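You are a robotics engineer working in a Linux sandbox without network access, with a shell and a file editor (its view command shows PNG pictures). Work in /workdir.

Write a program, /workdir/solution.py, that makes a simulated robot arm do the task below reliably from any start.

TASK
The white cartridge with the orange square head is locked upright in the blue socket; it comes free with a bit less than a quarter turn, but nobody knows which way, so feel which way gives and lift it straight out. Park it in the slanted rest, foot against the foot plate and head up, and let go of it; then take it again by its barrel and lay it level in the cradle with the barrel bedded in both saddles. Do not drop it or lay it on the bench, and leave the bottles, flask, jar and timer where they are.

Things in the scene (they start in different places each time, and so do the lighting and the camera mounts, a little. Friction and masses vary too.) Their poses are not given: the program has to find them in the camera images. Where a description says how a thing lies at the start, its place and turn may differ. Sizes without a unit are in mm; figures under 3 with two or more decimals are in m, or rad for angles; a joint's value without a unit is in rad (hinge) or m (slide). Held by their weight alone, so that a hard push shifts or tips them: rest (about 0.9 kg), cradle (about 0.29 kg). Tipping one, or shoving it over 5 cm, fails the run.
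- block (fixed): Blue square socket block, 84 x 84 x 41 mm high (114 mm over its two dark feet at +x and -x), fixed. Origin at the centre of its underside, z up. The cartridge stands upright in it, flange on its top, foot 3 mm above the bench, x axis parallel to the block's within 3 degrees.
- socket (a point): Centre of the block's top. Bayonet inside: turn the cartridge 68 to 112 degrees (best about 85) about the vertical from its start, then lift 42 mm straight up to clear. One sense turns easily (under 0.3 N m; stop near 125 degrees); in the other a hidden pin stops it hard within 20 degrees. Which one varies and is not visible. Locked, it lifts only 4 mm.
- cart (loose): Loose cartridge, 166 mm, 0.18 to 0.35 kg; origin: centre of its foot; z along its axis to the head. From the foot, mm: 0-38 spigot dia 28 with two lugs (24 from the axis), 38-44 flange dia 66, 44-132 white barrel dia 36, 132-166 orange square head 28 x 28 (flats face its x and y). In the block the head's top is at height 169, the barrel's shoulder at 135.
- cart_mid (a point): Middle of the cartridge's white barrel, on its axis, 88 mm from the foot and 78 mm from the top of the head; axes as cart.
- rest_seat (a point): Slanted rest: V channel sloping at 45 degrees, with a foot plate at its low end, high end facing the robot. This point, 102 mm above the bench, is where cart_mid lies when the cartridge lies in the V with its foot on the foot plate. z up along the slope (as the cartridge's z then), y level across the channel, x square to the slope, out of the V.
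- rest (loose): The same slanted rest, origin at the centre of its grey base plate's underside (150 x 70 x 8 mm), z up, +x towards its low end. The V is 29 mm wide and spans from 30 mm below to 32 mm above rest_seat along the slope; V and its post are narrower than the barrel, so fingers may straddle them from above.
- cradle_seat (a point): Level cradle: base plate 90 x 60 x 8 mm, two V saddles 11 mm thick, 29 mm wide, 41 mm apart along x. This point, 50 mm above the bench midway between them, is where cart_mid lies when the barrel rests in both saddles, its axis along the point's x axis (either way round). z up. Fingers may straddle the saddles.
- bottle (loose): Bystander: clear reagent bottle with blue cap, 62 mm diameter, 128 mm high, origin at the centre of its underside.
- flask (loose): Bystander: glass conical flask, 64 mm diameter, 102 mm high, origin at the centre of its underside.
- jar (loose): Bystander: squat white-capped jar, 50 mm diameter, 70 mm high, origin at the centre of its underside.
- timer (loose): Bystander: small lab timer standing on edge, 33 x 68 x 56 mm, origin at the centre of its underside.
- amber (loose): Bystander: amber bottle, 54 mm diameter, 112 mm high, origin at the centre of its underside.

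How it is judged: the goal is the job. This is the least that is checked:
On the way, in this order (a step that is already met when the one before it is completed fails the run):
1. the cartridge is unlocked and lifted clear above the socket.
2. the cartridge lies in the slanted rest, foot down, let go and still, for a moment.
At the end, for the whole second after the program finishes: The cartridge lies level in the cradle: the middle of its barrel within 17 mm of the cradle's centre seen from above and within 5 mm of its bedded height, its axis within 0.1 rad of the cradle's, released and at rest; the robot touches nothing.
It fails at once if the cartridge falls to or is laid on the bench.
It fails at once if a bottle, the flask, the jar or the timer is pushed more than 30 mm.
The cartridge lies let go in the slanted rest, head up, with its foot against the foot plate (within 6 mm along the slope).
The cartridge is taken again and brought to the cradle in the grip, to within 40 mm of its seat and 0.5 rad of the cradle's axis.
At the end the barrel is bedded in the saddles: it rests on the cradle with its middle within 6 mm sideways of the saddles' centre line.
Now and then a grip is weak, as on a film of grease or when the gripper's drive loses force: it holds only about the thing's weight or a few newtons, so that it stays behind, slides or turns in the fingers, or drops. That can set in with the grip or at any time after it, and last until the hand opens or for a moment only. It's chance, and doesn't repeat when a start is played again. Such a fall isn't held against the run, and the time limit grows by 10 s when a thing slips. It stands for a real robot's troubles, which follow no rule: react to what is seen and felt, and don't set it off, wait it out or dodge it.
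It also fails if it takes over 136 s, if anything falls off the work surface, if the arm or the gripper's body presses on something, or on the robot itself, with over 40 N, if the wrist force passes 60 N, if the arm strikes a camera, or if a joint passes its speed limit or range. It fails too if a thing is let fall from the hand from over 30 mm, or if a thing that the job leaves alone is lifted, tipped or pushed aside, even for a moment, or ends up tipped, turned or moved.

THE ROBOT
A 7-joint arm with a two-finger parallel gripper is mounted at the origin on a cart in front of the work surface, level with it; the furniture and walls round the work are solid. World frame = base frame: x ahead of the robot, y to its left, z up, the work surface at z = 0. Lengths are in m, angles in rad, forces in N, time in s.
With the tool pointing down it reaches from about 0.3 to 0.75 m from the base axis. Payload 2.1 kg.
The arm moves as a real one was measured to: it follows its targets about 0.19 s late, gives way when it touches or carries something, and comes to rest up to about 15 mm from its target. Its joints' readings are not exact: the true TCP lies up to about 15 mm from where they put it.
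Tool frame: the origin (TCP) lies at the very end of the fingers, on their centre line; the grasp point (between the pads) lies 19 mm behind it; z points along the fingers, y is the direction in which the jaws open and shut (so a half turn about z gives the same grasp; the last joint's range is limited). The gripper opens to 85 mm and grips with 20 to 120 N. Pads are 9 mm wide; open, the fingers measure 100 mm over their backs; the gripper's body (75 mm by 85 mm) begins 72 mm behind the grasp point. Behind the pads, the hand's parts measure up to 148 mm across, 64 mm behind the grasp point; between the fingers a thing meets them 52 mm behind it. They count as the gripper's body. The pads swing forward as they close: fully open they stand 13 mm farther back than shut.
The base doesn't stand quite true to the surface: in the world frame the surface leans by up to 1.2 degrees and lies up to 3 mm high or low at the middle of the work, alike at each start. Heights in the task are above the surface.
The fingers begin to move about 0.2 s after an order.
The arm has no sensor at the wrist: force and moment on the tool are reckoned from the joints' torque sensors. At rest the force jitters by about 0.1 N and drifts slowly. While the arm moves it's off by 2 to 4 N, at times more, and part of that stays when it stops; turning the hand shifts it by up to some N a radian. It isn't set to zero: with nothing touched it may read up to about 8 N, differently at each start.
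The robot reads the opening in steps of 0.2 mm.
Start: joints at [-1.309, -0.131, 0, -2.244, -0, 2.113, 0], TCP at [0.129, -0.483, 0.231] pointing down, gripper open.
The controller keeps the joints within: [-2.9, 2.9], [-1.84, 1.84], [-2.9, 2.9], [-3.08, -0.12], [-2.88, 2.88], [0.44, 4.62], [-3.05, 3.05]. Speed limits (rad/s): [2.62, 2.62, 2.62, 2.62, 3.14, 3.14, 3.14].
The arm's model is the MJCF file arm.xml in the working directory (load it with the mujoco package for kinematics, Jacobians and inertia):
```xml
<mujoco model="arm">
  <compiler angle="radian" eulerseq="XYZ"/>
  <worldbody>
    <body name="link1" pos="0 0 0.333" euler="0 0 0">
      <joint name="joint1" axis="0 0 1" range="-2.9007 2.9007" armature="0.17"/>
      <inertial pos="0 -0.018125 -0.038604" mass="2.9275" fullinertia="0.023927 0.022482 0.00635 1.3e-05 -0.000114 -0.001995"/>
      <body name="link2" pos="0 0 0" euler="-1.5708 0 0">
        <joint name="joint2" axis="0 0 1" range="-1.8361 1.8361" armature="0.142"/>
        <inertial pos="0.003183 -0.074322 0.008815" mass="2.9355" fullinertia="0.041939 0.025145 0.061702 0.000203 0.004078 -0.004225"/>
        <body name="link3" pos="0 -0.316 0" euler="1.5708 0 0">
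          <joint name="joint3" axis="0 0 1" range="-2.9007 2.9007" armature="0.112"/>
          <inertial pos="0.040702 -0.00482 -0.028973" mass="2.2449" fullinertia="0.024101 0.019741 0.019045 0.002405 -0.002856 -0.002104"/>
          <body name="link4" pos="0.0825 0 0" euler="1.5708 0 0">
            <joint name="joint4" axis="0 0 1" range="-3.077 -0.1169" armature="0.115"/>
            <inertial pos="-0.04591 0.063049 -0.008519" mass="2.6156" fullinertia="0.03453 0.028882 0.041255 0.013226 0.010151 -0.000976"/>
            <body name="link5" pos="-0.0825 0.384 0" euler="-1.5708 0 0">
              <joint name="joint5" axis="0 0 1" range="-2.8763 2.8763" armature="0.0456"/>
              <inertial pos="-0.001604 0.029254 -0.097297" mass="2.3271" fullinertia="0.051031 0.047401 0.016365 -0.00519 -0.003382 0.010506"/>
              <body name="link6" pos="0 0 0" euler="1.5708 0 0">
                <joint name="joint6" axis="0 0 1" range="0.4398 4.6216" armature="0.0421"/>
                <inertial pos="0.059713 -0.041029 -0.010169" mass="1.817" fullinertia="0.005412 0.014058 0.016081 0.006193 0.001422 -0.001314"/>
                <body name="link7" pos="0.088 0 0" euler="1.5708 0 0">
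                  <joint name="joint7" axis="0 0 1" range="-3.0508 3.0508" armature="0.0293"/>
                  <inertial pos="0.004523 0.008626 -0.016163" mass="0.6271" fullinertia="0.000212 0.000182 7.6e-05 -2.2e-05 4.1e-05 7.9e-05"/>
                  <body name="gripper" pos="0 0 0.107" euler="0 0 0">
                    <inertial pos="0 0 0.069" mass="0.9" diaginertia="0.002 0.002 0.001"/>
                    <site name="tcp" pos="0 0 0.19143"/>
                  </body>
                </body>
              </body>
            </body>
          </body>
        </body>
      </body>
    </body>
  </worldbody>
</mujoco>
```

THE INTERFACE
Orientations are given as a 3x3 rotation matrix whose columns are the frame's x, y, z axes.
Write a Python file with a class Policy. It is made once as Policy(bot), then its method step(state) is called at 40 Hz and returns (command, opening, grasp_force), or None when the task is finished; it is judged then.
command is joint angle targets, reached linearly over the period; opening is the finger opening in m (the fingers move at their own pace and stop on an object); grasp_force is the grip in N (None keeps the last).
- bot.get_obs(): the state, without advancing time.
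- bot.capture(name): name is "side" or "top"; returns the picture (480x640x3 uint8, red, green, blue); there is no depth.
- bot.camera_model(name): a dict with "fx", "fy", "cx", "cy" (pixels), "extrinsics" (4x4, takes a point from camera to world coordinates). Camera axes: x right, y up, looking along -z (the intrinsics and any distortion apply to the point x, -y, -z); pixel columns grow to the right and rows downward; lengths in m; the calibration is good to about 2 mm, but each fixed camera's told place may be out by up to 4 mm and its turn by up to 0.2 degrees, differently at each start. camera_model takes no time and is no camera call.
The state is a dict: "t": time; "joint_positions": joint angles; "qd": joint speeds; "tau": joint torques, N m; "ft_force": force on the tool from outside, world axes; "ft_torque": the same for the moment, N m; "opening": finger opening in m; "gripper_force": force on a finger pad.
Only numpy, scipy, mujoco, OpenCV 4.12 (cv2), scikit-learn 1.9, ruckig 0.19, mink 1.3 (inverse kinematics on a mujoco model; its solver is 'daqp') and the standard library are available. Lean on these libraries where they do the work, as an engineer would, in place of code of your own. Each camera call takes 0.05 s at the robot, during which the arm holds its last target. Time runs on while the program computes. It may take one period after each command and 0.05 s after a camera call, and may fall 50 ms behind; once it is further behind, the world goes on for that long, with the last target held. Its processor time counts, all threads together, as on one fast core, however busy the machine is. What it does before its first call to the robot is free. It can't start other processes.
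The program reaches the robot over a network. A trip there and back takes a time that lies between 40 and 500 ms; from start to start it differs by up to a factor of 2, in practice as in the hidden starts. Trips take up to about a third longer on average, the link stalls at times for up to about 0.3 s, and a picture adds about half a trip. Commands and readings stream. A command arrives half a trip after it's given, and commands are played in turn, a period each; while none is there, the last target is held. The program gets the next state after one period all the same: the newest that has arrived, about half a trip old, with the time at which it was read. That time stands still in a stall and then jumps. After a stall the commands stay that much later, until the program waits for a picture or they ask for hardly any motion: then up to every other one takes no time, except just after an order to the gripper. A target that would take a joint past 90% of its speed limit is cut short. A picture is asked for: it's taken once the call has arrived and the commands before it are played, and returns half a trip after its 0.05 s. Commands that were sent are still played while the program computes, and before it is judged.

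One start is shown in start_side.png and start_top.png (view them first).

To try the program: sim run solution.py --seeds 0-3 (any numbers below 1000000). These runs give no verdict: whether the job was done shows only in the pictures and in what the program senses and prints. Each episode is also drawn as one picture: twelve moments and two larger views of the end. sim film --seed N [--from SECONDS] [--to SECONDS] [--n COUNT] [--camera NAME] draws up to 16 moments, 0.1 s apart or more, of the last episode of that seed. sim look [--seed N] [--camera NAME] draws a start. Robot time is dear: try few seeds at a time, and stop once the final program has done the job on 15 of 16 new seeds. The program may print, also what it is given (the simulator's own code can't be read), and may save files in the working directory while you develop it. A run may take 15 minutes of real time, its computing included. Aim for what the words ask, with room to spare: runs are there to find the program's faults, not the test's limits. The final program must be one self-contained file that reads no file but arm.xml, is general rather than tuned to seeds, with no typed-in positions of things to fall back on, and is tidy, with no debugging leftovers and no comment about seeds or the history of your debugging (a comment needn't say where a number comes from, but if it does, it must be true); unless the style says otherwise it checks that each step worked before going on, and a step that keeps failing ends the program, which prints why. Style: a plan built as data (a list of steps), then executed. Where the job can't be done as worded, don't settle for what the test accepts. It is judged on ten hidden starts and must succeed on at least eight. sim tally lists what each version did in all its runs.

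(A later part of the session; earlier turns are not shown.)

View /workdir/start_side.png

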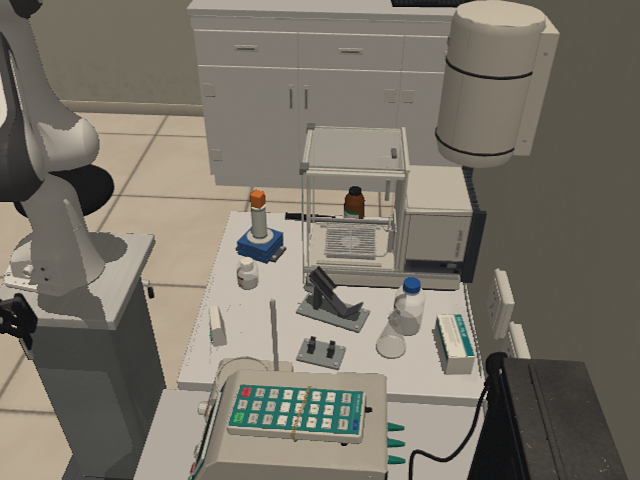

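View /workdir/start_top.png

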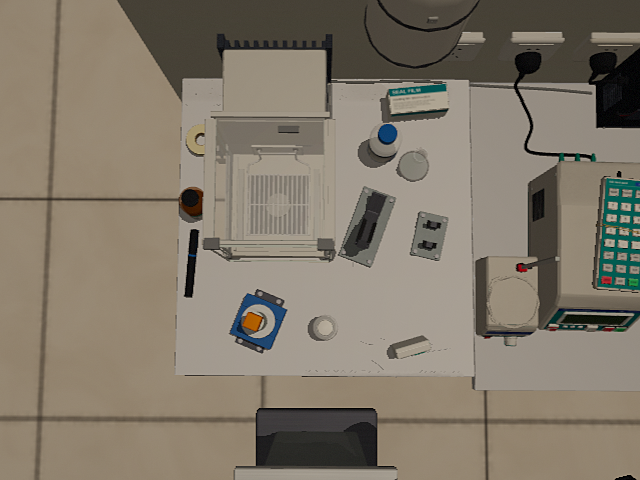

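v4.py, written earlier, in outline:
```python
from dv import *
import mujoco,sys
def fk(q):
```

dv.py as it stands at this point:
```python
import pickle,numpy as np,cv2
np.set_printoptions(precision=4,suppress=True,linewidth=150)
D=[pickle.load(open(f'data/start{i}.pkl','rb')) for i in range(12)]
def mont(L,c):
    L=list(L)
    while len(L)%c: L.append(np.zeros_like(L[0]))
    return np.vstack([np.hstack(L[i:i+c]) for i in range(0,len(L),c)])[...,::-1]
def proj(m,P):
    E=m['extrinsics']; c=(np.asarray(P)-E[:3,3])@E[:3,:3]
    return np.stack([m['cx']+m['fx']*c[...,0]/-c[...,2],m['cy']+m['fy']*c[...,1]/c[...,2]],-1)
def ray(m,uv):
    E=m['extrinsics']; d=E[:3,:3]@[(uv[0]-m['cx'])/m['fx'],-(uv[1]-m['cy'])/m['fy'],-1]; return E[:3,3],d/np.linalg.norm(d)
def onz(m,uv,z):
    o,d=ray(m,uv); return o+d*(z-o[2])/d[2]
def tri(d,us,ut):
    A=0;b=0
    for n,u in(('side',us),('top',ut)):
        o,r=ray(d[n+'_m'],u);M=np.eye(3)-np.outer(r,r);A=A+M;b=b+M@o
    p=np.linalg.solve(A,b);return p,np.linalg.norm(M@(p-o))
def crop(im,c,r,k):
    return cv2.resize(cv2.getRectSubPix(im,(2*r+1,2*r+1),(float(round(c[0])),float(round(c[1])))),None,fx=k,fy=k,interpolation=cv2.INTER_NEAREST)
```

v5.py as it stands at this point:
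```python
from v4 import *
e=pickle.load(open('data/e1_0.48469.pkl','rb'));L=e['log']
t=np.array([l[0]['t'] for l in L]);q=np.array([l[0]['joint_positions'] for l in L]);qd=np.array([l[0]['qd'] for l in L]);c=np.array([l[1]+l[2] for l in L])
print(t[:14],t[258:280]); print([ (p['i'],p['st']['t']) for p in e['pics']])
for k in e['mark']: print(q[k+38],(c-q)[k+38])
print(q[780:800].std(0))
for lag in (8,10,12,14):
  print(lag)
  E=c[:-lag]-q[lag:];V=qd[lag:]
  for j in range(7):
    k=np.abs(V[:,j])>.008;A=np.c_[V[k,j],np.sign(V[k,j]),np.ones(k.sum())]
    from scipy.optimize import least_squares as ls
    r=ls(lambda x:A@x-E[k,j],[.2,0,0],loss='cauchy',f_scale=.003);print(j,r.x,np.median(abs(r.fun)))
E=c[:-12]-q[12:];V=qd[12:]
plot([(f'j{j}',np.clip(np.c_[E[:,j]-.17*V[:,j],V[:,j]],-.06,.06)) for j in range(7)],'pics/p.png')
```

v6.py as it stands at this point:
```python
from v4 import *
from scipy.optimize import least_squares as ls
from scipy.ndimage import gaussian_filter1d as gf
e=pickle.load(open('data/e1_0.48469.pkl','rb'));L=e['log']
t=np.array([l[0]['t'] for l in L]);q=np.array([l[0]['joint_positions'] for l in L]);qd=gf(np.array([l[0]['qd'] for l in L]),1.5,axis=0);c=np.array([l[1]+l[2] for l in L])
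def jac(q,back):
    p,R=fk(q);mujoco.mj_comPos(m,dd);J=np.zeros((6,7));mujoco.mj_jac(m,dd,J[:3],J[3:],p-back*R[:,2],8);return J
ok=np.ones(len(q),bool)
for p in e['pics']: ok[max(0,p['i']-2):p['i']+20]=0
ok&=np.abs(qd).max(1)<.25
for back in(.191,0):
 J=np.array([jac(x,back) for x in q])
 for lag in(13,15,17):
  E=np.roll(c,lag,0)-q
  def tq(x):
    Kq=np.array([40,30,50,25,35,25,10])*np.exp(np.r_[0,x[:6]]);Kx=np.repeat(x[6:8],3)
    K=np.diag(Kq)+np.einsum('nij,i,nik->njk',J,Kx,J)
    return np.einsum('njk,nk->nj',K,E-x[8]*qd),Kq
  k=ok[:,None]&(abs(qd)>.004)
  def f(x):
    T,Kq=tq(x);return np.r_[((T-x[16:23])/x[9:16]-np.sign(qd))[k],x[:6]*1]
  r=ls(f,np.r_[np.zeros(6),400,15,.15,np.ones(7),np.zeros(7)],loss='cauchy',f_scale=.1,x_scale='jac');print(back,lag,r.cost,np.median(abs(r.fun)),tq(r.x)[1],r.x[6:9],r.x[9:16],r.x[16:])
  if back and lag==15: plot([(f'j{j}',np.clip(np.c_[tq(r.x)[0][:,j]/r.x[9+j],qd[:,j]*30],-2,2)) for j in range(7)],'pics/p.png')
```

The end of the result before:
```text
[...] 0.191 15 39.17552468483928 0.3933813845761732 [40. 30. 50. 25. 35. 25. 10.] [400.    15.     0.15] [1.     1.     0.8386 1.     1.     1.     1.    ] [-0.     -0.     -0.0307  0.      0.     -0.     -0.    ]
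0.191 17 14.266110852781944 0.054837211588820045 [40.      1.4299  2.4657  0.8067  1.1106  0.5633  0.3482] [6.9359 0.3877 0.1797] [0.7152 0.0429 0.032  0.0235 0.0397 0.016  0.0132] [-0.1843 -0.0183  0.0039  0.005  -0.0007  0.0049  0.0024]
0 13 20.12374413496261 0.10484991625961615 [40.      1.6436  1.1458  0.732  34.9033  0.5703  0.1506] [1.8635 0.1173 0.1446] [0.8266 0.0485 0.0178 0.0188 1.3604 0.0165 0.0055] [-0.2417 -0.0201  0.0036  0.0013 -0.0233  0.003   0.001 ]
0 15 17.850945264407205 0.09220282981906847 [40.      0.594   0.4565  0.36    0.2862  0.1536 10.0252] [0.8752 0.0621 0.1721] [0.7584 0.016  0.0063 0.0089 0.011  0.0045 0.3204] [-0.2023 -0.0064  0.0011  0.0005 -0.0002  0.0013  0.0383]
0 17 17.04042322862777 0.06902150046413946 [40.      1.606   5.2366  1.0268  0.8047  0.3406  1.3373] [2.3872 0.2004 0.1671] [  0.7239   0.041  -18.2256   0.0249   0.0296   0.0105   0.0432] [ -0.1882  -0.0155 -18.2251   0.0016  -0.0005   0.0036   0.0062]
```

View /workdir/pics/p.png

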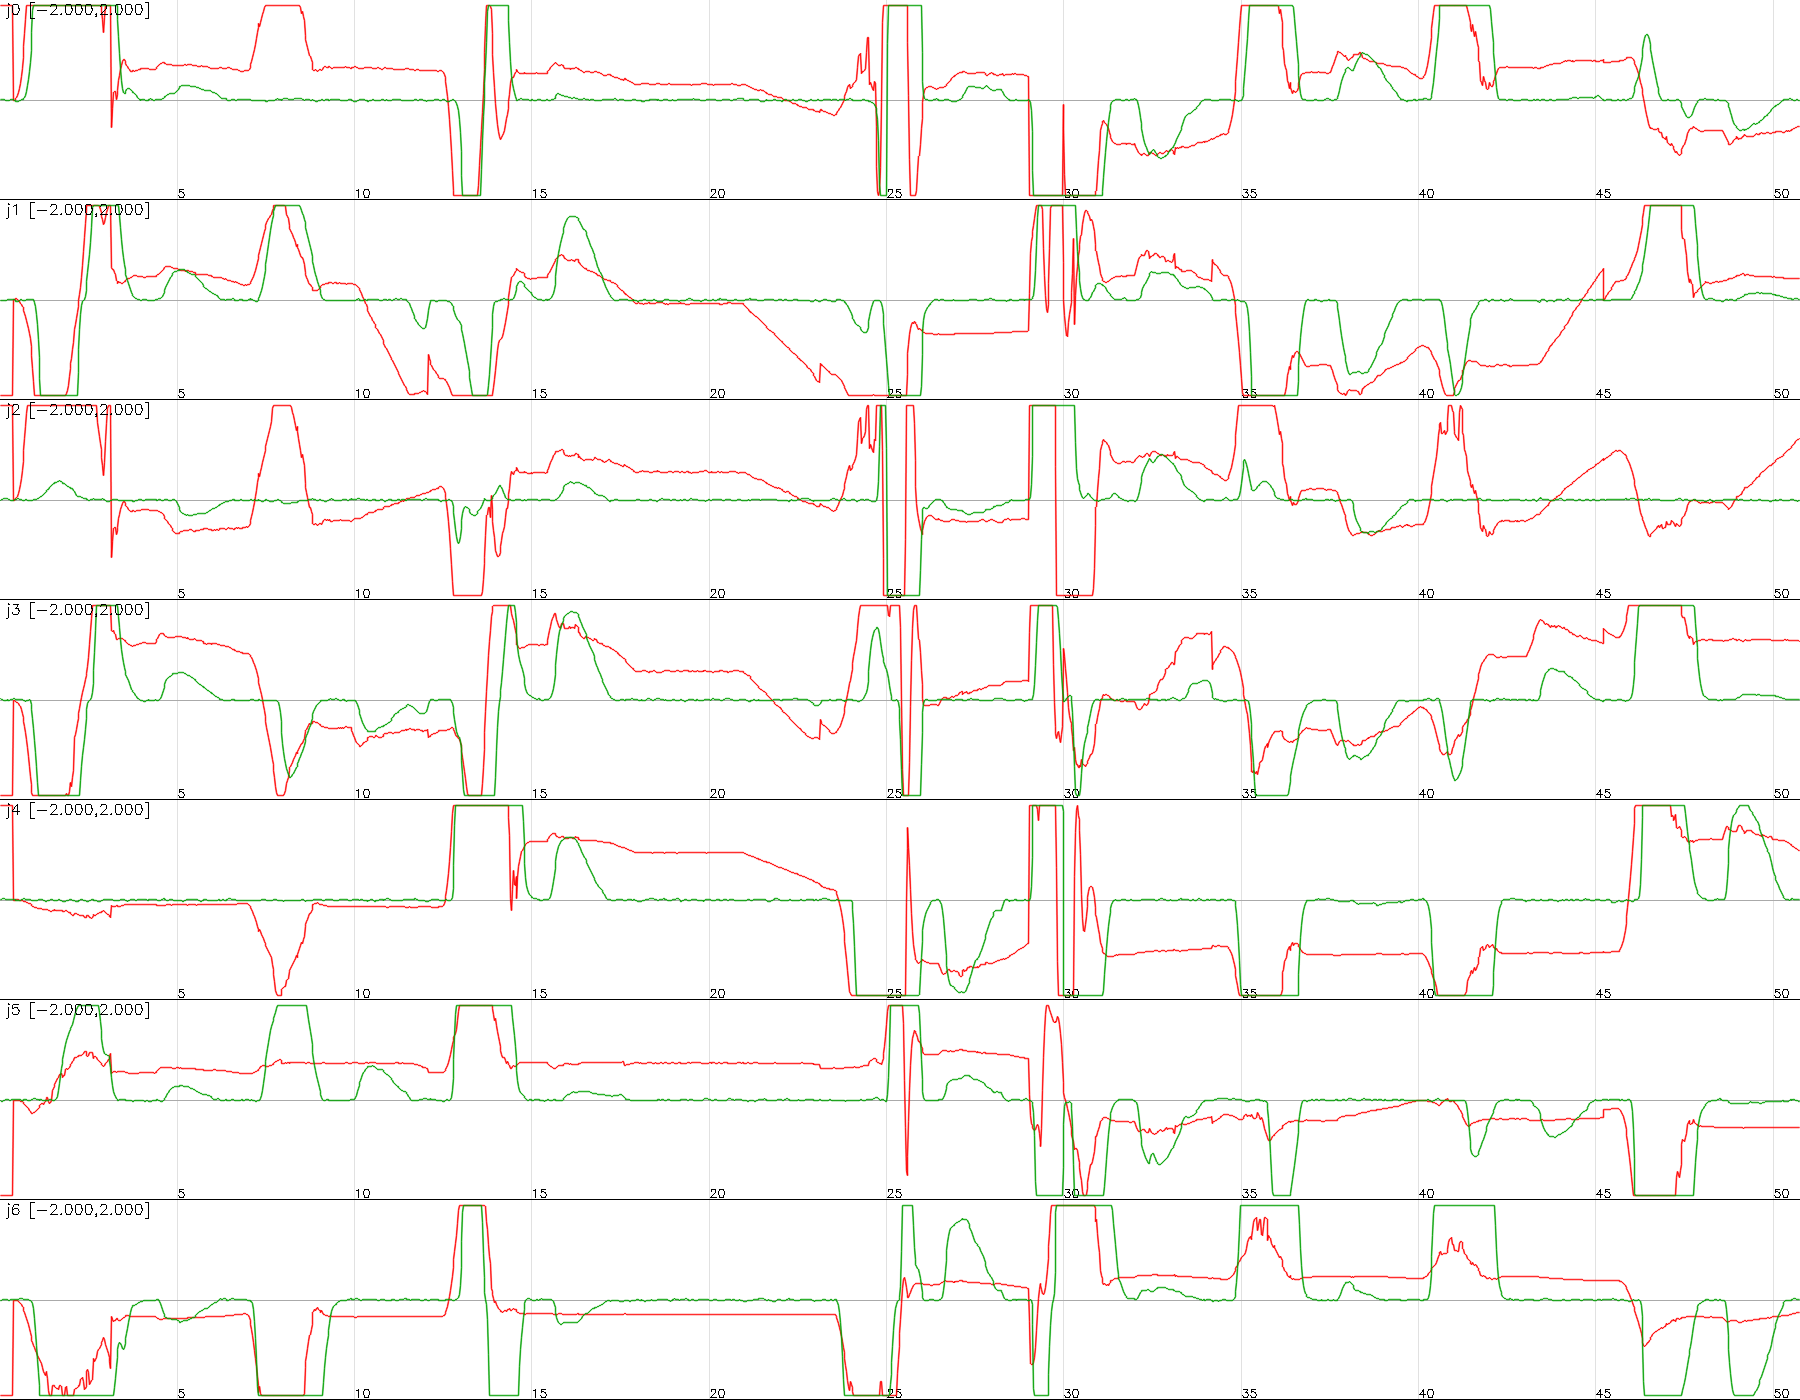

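```bash
cd /workdir; cat > v7.py <<'E'
from v4 import *
from scipy.optimize import least_squares as ls
from scipy.ndimage import gaussian_filter1d as gf
e=pickle.load(open('data/e1_0.48469.pkl','rb'));L=e['log']
t=np.array([l[0]['t'] for l in L]);q=np.array([l[0]['joint_positions'] for l in L]);qd=np.gradient(gf(q,2,axis=0),axis=0)*40;c=np.array([l[1]+l[2] for l in L])
def jac(q,back):
    p,R=fk(q);mujoco.mj_comPos(m,dd);J=np.zeros((6,7));mujoco.mj_jac(m,dd,J[:3],J[3:],p-back*R[:,2],8);return J
ok=np.zeros(len(q),bool)
for k in e['mark']: ok[k+40:k+132]=1
for back in(.191,.1,0):
 J=np.array([jac(x,back) for x in q])
 for lag in(13,16,19):
  E=np.roll(c,lag,0)-q
  def tq(x):
    Kq=np.array([40,30,50,25,35,25,10]);Kx=np.repeat(x[:2]*[400,15],3)
    K=np.diag(Kq)+np.einsum('nij,i,nik->njk',J,Kx,J)
    return np.einsum('njk,nk->nj',K,E-x[2]*qd)
  k=ok[:,None]&(abs(qd)>.002)
  def f(x):
    return np.r_[(tq(x)-x[10:17]-x[3:10]*np.sign(qd))[k],.1*x[10:]]
  r=ls(f,np.r_[1,1,.15,np.ones(7),np.zeros(7)],loss='soft_l1',f_scale=.05);print(back,lag,r.cost,np.median(abs(r.fun)),r.x[:3],r.x[3:10],r.x[10:])
E
python v7.py
```

```text
0.191 13 6.592724394852243 0.059895012014686 [0.4871 0.5298 0.2719] [0.6981 0.9056 0.5822 0.7228 1.2104 0.6236 0.3424] [-0.1177 -0.398   0.0489  0.1431 -0.0124  0.1335  0.0588]
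0.191 16 5.3419185374576825 0.04957179402451101 [0.6369 0.6523 0.2082] [0.7261 0.968  0.5816 0.7935 1.2266 0.6157 0.3554] [-0.1177 -0.4448  0.0679  0.1889 -0.022   0.1457  0.0584]
0.191 19 4.590246755515809 0.04654916884637961 [0.7437 0.7289 0.1408] [0.7426 1.0019 0.5759 0.8416 1.233  0.6079 0.3632] [-0.1172 -0.468   0.0779  0.217  -0.0277  0.1531  0.0588]
0.1 13 7.179591517649802 0.05953162546633173 [0.2682 0.2868 0.2827] [0.6679 0.7668 0.5916 0.6331 1.2023 0.6006 0.3166] [-0.1219 -0.3147  0.0284  0.0884 -0.0196  0.1344  0.0571]
0.1 16 6.297512005818822 0.05447319780199367 [0.3743 0.3305 0.2179] [0.6904 0.7931 0.5966 0.6955 1.2162 0.5843 0.3212] [-0.1275 -0.346   0.0437  0.1217 -0.0346  0.1461  0.0559]
0.1 19 5.866729431718891 0.053277476275851776 [0.4571 0.3451 0.1474] [0.703  0.8067 0.5947 0.7496 1.2269 0.5697 0.3229] [-0.1319 -0.3631  0.0498  0.1422 -0.0443  0.1509  0.0558]
0 13 7.510376581711136 0.06421476860740544 [0.125  0.1576 0.2931] [0.6476 0.7096 0.6006 0.5549 1.1943 0.6086 0.3025] [-0.1249 -0.2614  0.0191  0.0486 -0.0204  0.1296  0.0561]
0 16 6.8839402366265325 0.06222365568245225 [0.1613 0.1561 0.2301] [0.6587 0.7139 0.6115 0.5821 1.2006 0.6041 0.3028] [-0.1338 -0.2711  0.0301  0.0607 -0.0343  0.1359  0.0541]
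0 19 6.667123675202595 0.05926230799767085 [0.1752 0.1521 0.1637] [0.6613 0.712  0.6147 0.5946 1.2019 0.6042 0.3019] [-0.1386 -0.2709  0.0325  0.064  -0.0426  0.1345  0.0539]
```

```bash
cd /workdir; cat > v8.py <<'E'
from dv import *
def rect(d,z,x0,x1,y0,y1,s):
    X,Y=np.meshgrid(np.arange(x1,x0,-s),np.arange(y1,y0,-s),indexing='ij');u=proj(d['top_m'],np.stack([X,Y,0*X+z],-1)).astype('f4')
    im=cv2.remap(d['top'],u[...,0],u[...,1],cv2.INTER_CUBIC)
    cv2.drawMarker(im,(int((y1+.025)/s),int((x1-.545)/s)),(255,0,0),0,60);return im
L=[rect(d,.32,.5,.66,-.08,.07,.0005) for d in D]
for d in D[:6]:
    u=proj(d['side_m'],[.545,-.025,.32]);c=crop(d['side'],u,37,4);cv2.drawMarker(c,(150,150),(255,0,0));L.append(cv2.resize(c,L[0].shape[1::-1]))
cv2.imwrite('pics/z.png',mont(L,6))
d=D[6]
u=proj(d['side_m'],[.6275,-.1165,.05]);v=proj(d['side_m'],[.6277,-.249,.02])
cv2.imwrite('pics/z2.png',mont([crop(D[5]['side'],proj(D[5]['side_m'],[.603,-.138,.05]),45,10),crop(D[9]['side'],proj(D[9]['side_m'],[.6,-.076,.02]),45,10)],2))
E
python v8.py
```

View /workdir/pics/z.png

View /workdir/pics/z2.png

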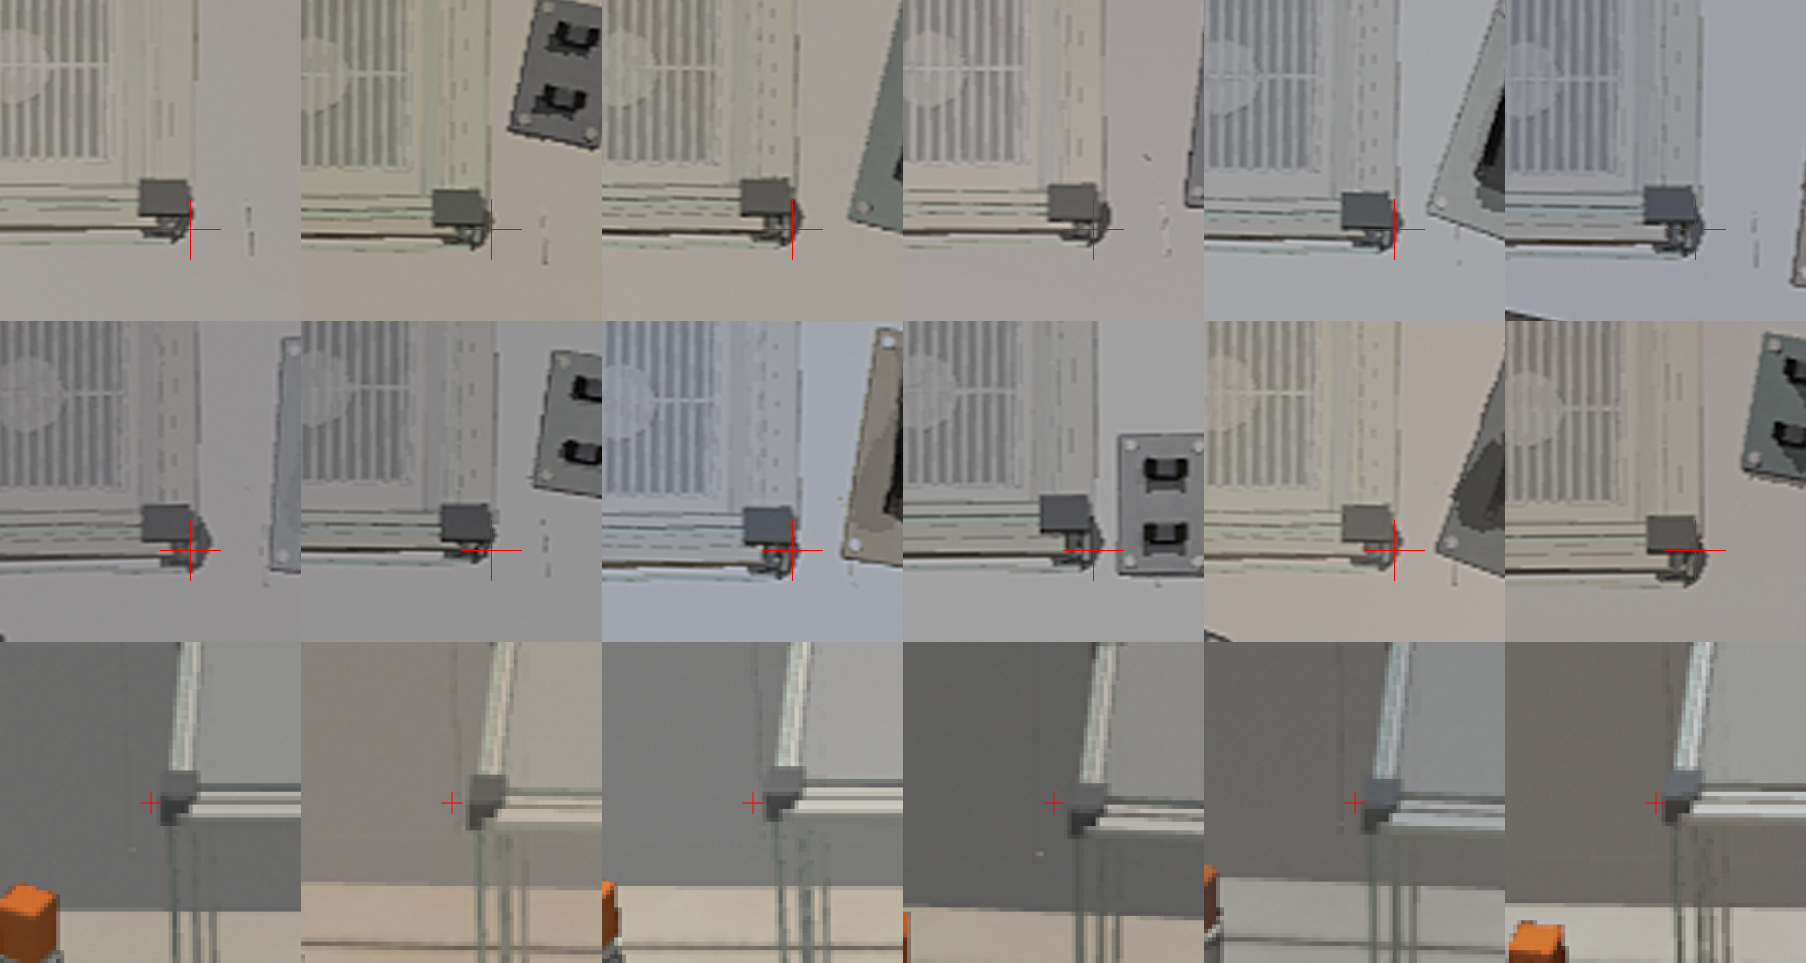

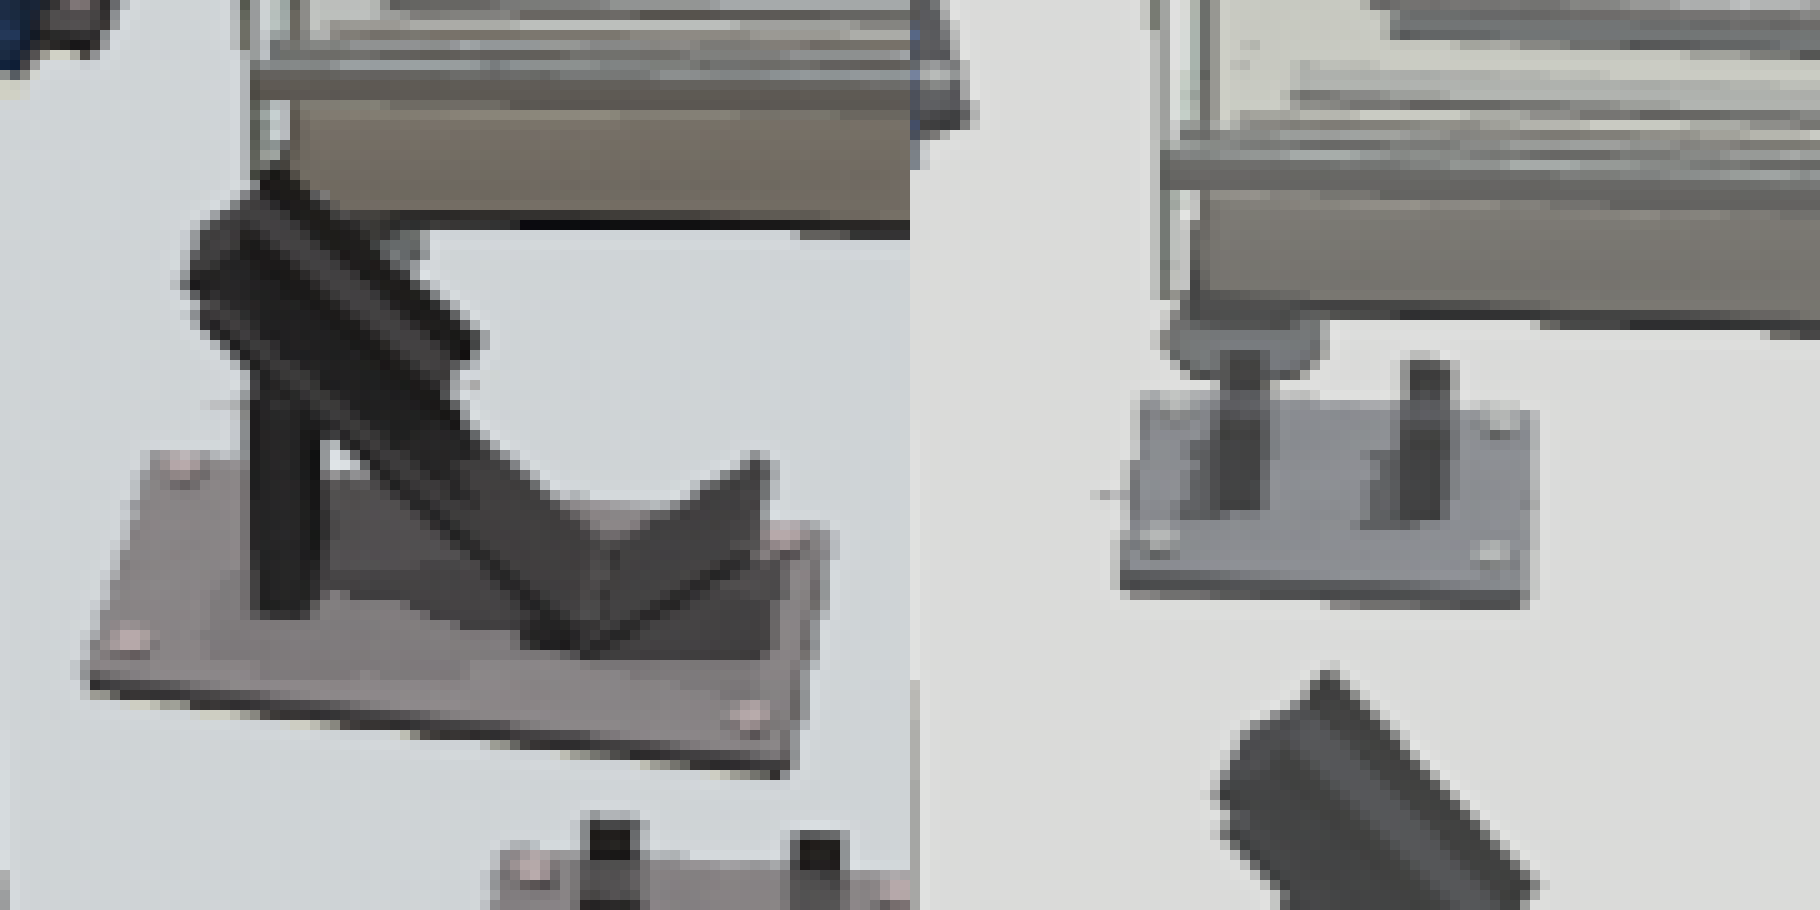

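```bash
cd /workdir; mkdir -p src; cat > src/a_geom.py <<'E'
"""Unlock the cartridge, park it in the slanted rest, take it by the barrel and lay it in the cradle.

The job is the list PLAN near the end of this file. Each step is a generator that yields once per control
period, checks its own result and raises Fault if that is wrong; the plan is then taken up again at the step
that suits where the cartridge is.

Things are located by fitting the outlines of simple solids to the edges in the two pictures. The hand is
located in the same way, which calibrates the joint readings against the cameras.
Poses are 4x4 matrices in the world frame. A cartridge pose is that of the middle of its barrel.
"""
from collections import Counter, deque, namedtuple

import cv2
import mink
import mujoco
import numpy as np
import ruckig
from scipy.optimize import least_squares
from scipy.spatial import ConvexHull
from scipy.spatial.transform import Rotation

cv2.setNumThreads(1)

MM = 1e-3
DEG = np.pi / 180
PERIOD = 1 / 40
UP = np.array([0.0, 0.0, 1.0])


class Fault(Exception):
    """A step did not have the effect that it should."""


# ---------------------------------------------------------------- poses

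def pose(position=(0, 0, 0), turn=(0, 0, 0)):
    """Pose from a position and a rotation vector."""
    T = np.eye(4)
    T[:3, :3] = Rotation.from_rotvec(turn).as_matrix()
    T[:3, 3] = position
    return T


def pose_from_axes(position, z, y):
    """Pose with the given z axis, and its y axis as near to y as can be."""
    z = unit(z)
    x = unit(np.cross(y, z))
    T = pose(position)
    T[:3, :3] = np.column_stack([x, np.cross(z, x), z])
    return T


def unit(v):
    return v / np.linalg.norm(v, axis=-1, keepdims=True)


def apply(T, points):
    return np.asarray(points) @ T[:3, :3].T + T[:3, 3]


def relative(frame, T):
    return np.linalg.solve(frame, T)


def shifted(T, offset):
    return pose(offset) @ T


def turned(T, turn):
    """T turned about its own origin by a rotation vector in world axes."""
    return pose(T[:3, 3], turn) @ shifted(T, -T[:3, 3])


def difference(start, end):
    """Shift and rotation vector, in world axes, that take one pose to another."""
    return end[:3, 3] - start[:3, 3], Rotation.from_matrix(end[:3, :3] @ start[:3, :3].T).as_rotvec()


def angle_between(a, b):
    return np.arctan2(np.linalg.norm(np.cross(a, b)), np.dot(a, b))


# ---------------------------------------------------------------- solids
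# A solid is a list of convex parts, each an array of corners. The builders take mm.

def box(x, y, z):
    return MM * np.array([(a, b, c) for a in x for b in y for c in z], float)


def cylinder(radius, z, centre=(0, 0), sides=20):
    angles = np.arange(sides) * 2 * np.pi / sides
    return MM * np.array([(centre[0] + radius * np.cos(a), centre[1] + radius * np.sin(a), c)
                          for a in angles for c in z])


def placed(T, solid):
    return [apply(T, part) for part in solid]


def screw_places(half_length, half_width):
    return [(a * (half_length - 8), b * (half_width - 8)) for a in (-1, 1) for b in (-1, 1)]


def base_plate(half_length, half_width):
    screws = [cylinder(4.5, (8, 10), centre, 8) for centre in screw_places(half_length, half_width)]
    return [box((-half_length, half_length), (-half_width, half_width), (0, 8))] + screws


HEAD = box((-14, 14), (-14, 14), (44, 78))
CARTRIDGE = [cylinder(14, (-88, -50)), cylinder(33, (-50, -44)), cylinder(18, (-44, 44)), HEAD]
HEAD_CENTRE, HEAD_WIDTH, BARREL_WIDTH = 61 * MM, 28 * MM, 36 * MM

SOCKET_SEAT = pose((0, 0, 91 * MM))
BLOCK = [box((-42, 42), (-42, 42), (0, 41)), box((-57, 57), (-30, 30), (0, 7))] + placed(SOCKET_SEAT, CARTRIDGE)

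REST_PLATE = (75, 35)
REST_SEAT = pose((-14 * MM, 0, 102 * MM), (0, -45 * DEG, 0))
REST_FRAME = placed(REST_SEAT, [box((-34, -12), (-14.5, 14.5), (-30, 32)),
                                box((-41, -35), (-14, 14), (-94, 30)),
                                box((-40, 20), (-15, 15), (-94, -88))]) + [box((-50, -38), (-11, 11), (8, 80))]

CRADLE_PLATE = (45, 30)
CRADLE_SEAT = pose((0, 0, 50 * MM), (0, -90 * DEG, 0))
CRADLE_SADDLES = [box((15 * end, 26 * end), (-14.5, 14.5), (8, 38)) for end in (-1, 1)]

E
cat > src/c_vision.py <<'E'

# ---------------------------------------------------------------- vision

class Camera:
    """Pinhole camera; its image centre may be shifted to make it agree with the other camera."""

    def __init__(self, model):
        self.pose = np.array(model["extrinsics"], float)
        self.position = self.pose[:3, 3]
        self.focal = np.array([model["fx"], -model["fy"]])
        self.centre = np.array([model["cx"], model["cy"]])

    def project(self, points):
        local = (points - self.position) @ self.pose[:3, :3]
        return self.centre - self.focal * local[..., :2] / local[..., 2:]

    def ray(self, pixel):
        return unit(self.pose[:3, :3] @ np.append((pixel - self.centre) / self.focal, -1))


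class Picture:
    """A colour picture with the camera that took it."""

    def __init__(self, camera, rgb):
        self.camera, self.rgb = camera, rgb
        self._gradients = {}

    def gradients(self, blur):
        """Slopes of brightness and of red minus blue, each along the columns and along the rows."""
        if blur not in self._gradients:
            mixed = cv2.transform(self.rgb.astype(np.float32), np.float32([[1 / 3] * 3, [0.5, 0, -0.5]]))
            smooth = cv2.GaussianBlur(mixed, (0, 0), blur)
            self._gradients[blur] = cv2.merge([cv2.Scharr(smooth, -1, dx, 1 - dx, scale=1 / 32) for dx in (1, 0)])
        return self._gradients[blur]

    def edges(self, pixels, normals, blur, dark):
        """How plainly, 0 to 1, an edge square to each normal is seen; if dark, with the darker side inside."""
        g = cv2.remap(self.gradients(blur), pixels.astype(np.float32), None, cv2.INTER_LINEAR)
        nx, ny = normals.astype(np.float32).T
        across, along = g[..., 0] * nx + g[..., 2] * ny, g[..., 0] * ny - g[..., 2] * nx
        if not dark:
            across = np.abs(across) + np.abs(g[..., 1] * nx + g[..., 3] * ny)
        strength = np.maximum(across - 0.5 * np.abs(along), 0)
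        return strength / (strength + 8 / blur)

    def orange(self):
        return cv2.inRange(cv2.cvtColor(self.rgb, cv2.COLOR_RGB2HSV), (5, 120, 75), (28, 255, 255))


def hidden(points, eye, solid):
    """Which of the points lie in or behind the solid as seen from the eye."""
    result = np.zeros(len(points), bool)
    for part in solid:
        faces = ConvexHull(part).equations
        outside = points @ faces[:, :3].T + faces[:, 3]
        rate = (eye - points) @ faces[:, :3].T + 1e-12
        crossing = -outside / rate
        result |= np.where(rate < 0, crossing, 0).max(1) < np.where(rate > 0, crossing, 1).min(1)
    return result


def outline(solid, camera, screens=(), dark=False):
    """Points on the visible outlines of a placed solid's parts, and their outward normals in the picture.

    A dark solid shows no edges within its own silhouette. Screens are parts of other things that may hide it.
    """
    points, normals, owner = [], [], []
    for index, part in enumerate(solid):
        pixels = camera.project(part)
        ring = ConvexHull(pixels).vertices
        ring = np.append(ring, ring[0])
        sides = np.diff(pixels[ring], axis=0)
        ends = np.append(0, np.cumsum(np.linalg.norm(sides, axis=1)))
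        stations = np.arange(0.75, ends[-1], 1.5)
        points.append(np.column_stack([np.interp(stations, ends, axis) for axis in part[ring].T]))
        normals.append(unit(sides[np.searchsorted(ends, stations) - 1, ::-1] * (1, -1)))
        owner += [index] * len(stations)
    points, normals, owner = np.vstack(points), np.vstack(normals), np.array(owner)
    probes = points + (0.3 if dark else -0.2 * MM) * unit(points - camera.position)
    covered = hidden(points, camera.position, screens)
    for index, part in enumerate(solid):
        covered |= hidden(probes, camera.position, [part]) & (owner != index)
    return points[~covered], normals[~covered]


Fit = namedtuple("Fit", "pose score")


def fit(solid, guess, pictures, shifts=(), turns=(), screens=(), dark=False, blurs=(1.6, 0.9, 0.7)):
    """Fit a solid's outline to the pictures by a cross-entropy search, from coarse to fine.

    Shifts and turns are the world vectors along and about which the pose is free; their lengths say how far
    the guess is likely to be off. The score, 0 to 1, says how plainly the outline is seen.
    """
    freedoms = np.array([np.r_[v, 0, 0, 0] for v in shifts] + [np.r_[0, 0, 0, v] for v in turns])
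    random = np.random.default_rng(0)
    mean, spread = np.zeros(len(freedoms)), np.eye(len(freedoms))
    T, score = guess, 0.0
    for blur in blurs:
        views = [(p, *outline(placed(T, solid), p.camera, screens, dark)) for p in pictures]
        views = [(p, (points - T[:3, 3]) @ T[:3, :3], normals) for p, points, normals in views if len(points)]
        if not views:
            return Fit(guess, 0.0)
        for count in (400, 150, 100, 100) if blur == blurs[0] else (100, 80, 80):
            trials = random.multivariate_normal(mean, spread, count)
            moves = trials @ freedoms
            axes = (Rotation.from_rotvec(moves[:, 3:]).as_matrix() @ guess[:3, :3]).transpose(0, 2, 1)
            origins = guess[:3, 3] + moves[:, None, :3]
            scores = np.hstack([p.edges(p.camera.project(points @ axes + origins), normals, blur, dark)
                                for p, points, normals in views]).mean(1)
            best = np.argsort(0.002 * (trials ** 2).sum(1) - scores)[:12]
            weights = np.arange(12.0, 0, -1) ** 2
            steps = trials[best] - mean
            spread = 0.15 * spread + 0.85 * (steps.T * weights) @ steps / weights.sum()
            mean, score = np.average(trials[best], 0, weights), scores[best[0]]
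        move = mean @ freedoms
        T = shifted(turned(guess, move[3:]), move[:3])
    return Fit(T, score)


def find_heads(top, side):
    """Places where an orange patch in one picture matches one in the other, the brightest first."""
    patches = []
    for picture in (top, side):
        count, labels, stats, centres = cv2.connectedComponentsWithStats(picture.orange())
        patches.append([(picture.camera.ray(centres[i]), np.percentile(picture.rgb[labels == i, 0], 80))
                        for i in range(1, count) if 25 < stats[i, cv2.CC_STAT_AREA] < 900])
    found = []
    for ray_a, red_a in patches[0]:
        for ray_b, red_b in patches[1]:
            a, b = np.linalg.lstsq(np.column_stack([ray_a, -ray_b]), side.camera.position - top.camera.position)[0]
            a, b = top.camera.position + a * ray_a, side.camera.position + b * ray_b
            if np.linalg.norm(a - b) < 20 * MM and a[2] > -15 * MM:
                found.append((red_a + red_b, (a + b) / 2))
    return [place for _, place in sorted(found, key=lambda item: -item[0])]


def guess_block(top, side):
    """Rough poses of the block: under anything orange at the height of the locked cartridge's head."""
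    height = SOCKET_SEAT[2, 3] + HEAD_CENTRE
    return [pose((x, y, 0), yaw * DEG * UP) for x, y, z in find_heads(top, side) if abs(z - height) < 25 * MM
            for yaw in (-30, 0, 30)]


def guess_plate(top, size, frame):
    """Rough poses of a base plate: where its four sides, its four screws and its dark frame show together."""
    cell, cells, middle = 2 * MM, 400, np.array([0.55, 0.0, 8 * MM])
    ticks = (np.arange(cells) - cells / 2) * cell
    grid = middle + np.dstack([*np.meshgrid(ticks, ticks), np.zeros((cells, cells))])
    plan = cv2.remap(cv2.cvtColor(top.rgb, cv2.COLOR_RGB2GRAY).astype(np.float32),
                     top.camera.project(grid).astype(np.float32), None, cv2.INTER_LINEAR,
                     borderMode=cv2.BORDER_REPLICATE)
    length, width = size

    def at(image, x, y):
        return np.roll(image, (-round(y * MM / cell), -round(x * MM / cell)), (0, 1))

    found = []
    for yaw in range(-60, 61, 3):
        view = cv2.warpAffine(plan, cv2.getRotationMatrix2D((cells / 2, cells / 2), yaw, 1), (cells, cells),
                              borderMode=cv2.BORDER_REPLICATE)
        gx, gy = (np.abs(cv2.Sobel(view, -1, dx, 1 - dx, scale=1 / 8)) for dx in (1, 0))
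        ends = cv2.blur(np.clip((gx - gy) / 8, 0, 1), (1, width))
        sides = cv2.blur(np.clip((gy - gx) / 8, 0, 1), (length, 1))
        spots = np.clip((cv2.GaussianBlur(view, (0, 0), 1.2) - cv2.GaussianBlur(view, (0, 0), 2.2)) / 6, 0, 1)
        shade = np.clip((cv2.blur(view, (41, 41)) - cv2.blur(view, (5, 9))) / 30, 0, 1)
        score = (at(ends, length, 0) + at(ends, -length, 0) + at(sides, 0, width) + at(sides, 0, -width)) / 4
        score *= 0.5 + sum(at(spots, *place) for place in screw_places(*size)) / 4
        score *= 0.2 + sum(at(shade, part[:, 0].mean() / MM, 0) for part in frame) / len(frame)
        _, peak, _, (column, row) = cv2.minMaxLoc(score)
        found.append((peak, pose(middle, yaw * DEG * UP) @ pose((ticks[column], ticks[row], -middle[2]))))
    return [T for _, T in sorted(found, key=lambda item: -item[0])[:2]]


def locate_fixtures(top, side):
    """Poses of the block, the rest and the cradle. Also shifts the side camera to agree with the top one."""
    wanted = [("block", BLOCK, guess_block(top, side), 12 * DEG),
              ("rest", base_plate(*REST_PLATE) + REST_FRAME, guess_plate(top, REST_PLATE, REST_FRAME), 2 * DEG),
              ("cradle", base_plate(*CRADLE_PLATE) + CRADLE_SADDLES,
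               guess_plate(top, CRADLE_PLATE, CRADLE_SADDLES), 2 * DEG)]
    found = []
    for name, solid, guesses, doubt in wanted:
        fits = [fit(solid, guess, [top], 3 * MM * np.eye(3)[:2], [doubt * UP], blurs=(1.2, 0.7)) for guess in guesses]
        best = max(fits, key=lambda f: f.score, default=Fit(None, 0))
        if best.score < 0.3:
            raise Fault(f"the {name} is not to be seen")
        found.append((solid, best.pose))
    scene = [part for solid, T in found for part in placed(T, solid)]
    middle = np.mean([T[:3, 3] for _, T in found], axis=0)
    mismatch = fit(scene, pose(), [side], 6 * MM * side.camera.pose[:3, :2].T).pose
    side.camera.centre += side.camera.project(apply(mismatch, middle)) - side.camera.project(middle)
    return [fit(solid, T, [top, side], MM * np.diag([1, 1, 2]), [0.5 * DEG * UP], blurs=(0.9, 0.7)).pose
            for solid, T in found]

E
cat >> dv.py <<'E'
def overlay(pic,solid,c,r,k,screens=(),dark=False,O=None):
    u=np.round(pic.camera.project(np.array(c)));im=cv2.resize(cv2.getRectSubPix(pic.rgb,(2*r+1,2*r+1),(float(u[0]),float(u[1]))),None,fx=k,fy=k,interpolation=cv2.INTER_CUBIC)
    im=np.uint8(255*(im/255.)**.7)
    P,N=O(solid,pic.camera,screens,dark)
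    for p in (pic.camera.project(P)-u+r+.5)*k-.5: cv2.circle(im,(int(round(p[0])),int(round(p[1]))),1,(255,0,0),-1)
    return im
E
cat > t1.py <<'E'
from dv import *
import time
exec(open('src/a_geom.py').read()+open('src/c_vision.py').read())
L=[];out=[]
S=[BLOCK,base_plate(*REST_PLATE)+REST_FRAME,base_plate(*CRADLE_PLATE)+CRADLE_SADDLES]
for i,d in enumerate(D):
    top,side=[Picture(Camera(d[n+'_m']),d[n]) for n in('top','side')]
    t=time.process_time();F=locate_fixtures(top,side);t=time.process_time()-t
    print(i,'%.2f'%t,side.camera.centre-Camera(d['side_m']).centre,*[np.round(np.r_[T[:3,3]*1000,np.arctan2(T[1,0],T[0,0])/DEG,100*fit(s,T,[top],[UP*1e-5],blurs=(.7,)).score],1) for T,s in zip(F,S)])
    out.append((F,side.camera.centre))
    if i in(1,5,8,10):
        L+=[overlay(p,placed(T,s),T[:3,3]+[0,0,.05],42,4,O=outline) for T,s in zip(F,S) for p in(top,side)]
cv2.imwrite('pics/z.png',mont(L,6));pickle.dump(out,open('data/fix.pkl','wb'))
E
OMP_NUM_THREADS=1 python t1.py
```

View /workdir/pics/z.png

```text
0 3.33 [-1.5125 -0.2128] [460.7 132.7   0.8 -28.   73.6] [ 665.7 -162.6   -0.4  -16.2   50.8] [ 604.1 -249.3    0.1   -7.6   56.4]
1 1.40 [2.4902 2.2802] [416.  119.    1.4  25.4  72.4] [ 614.8 -254.6   -0.2  -18.2   47.7] [666.  -81.9  -0.4 -11.6  58.2]
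2 1.67 [-0.6282 -0.8214] [429.3 133.4   0.6 -23.5  73.9] [ 639.8 -118.3    0.5  -14.2   47.9] [ 668.8 -253.3   -0.2   -1.9   57.2]
3 1.56 [1.3032 0.1191] [432.7 103.8  -0.5   4.8  74.2] [ 649.5 -131.3   -0.2   -7.4   55.2] [ 618.7 -278.9    0.2  -15.8   59.3]
4 1.50 [1.1514 1.0371] [428.8 150.8   1.8 -24.1  75.3] [ 633.8 -108.9   -0.7  -19.1   51.9] [ 621.7 -237.3   -0.9   -7.7   55.7]
5 1.29 [-0.2718 -1.169 ] [459.8  90.6  -0.3 -12.4  74.4] [ 604.2 -137.9   -0.4   -7.6   51.8] [ 658.2 -240.9    0.4   -2.4   61.2]
6 1.21 [ 1.6254 -1.5224] [460.7 131.1  -1.2  -7.2  69.5] [ 628.1 -115.6   -0.4   -4.    44.8] [ 628.5 -249.     2.2  -18.3   50.9]
7 1.25 [-1.5804 -0.3775] [440.8 116.1   0.4 -15.6  75.1] [ 652.8 -269.7    1.5   -8.5   45.4] [644.5 -97.9  -1.8  -8.7  57. ]
8 1.22 [1.036  1.2845] [420.5 162.3  -0.2  16.6  74.8] [ 635.5 -111.3   -0.5   -9.4   57.9] [ 641.  -233.2    0.1  -14.4   65.2]
9 1.74 [-4.1481 -0.8939] [444.2  68.4   0.   15.7  74.4] [ 644.  -267.8    0.9  -16.2   49.2] [600.7 -75.5  -0.   -0.   58.7]
10 1.34 [-0.6039 -1.7406] [466.4 121.3   0.1 -20.1  71.9] [ 624.6 -114.7   -0.2  -20.    52.2] [ 621.7 -253.2    0.2  -16.    59.8]
11 1.21 [ 2.9156 -1.5016] [416.1  91.   -0.2 -27.1  73.1] [ 597.9 -214.8    0.8   -4.2   47.2] [662.1 -98.   -0.5 -10.3  55. ]
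```

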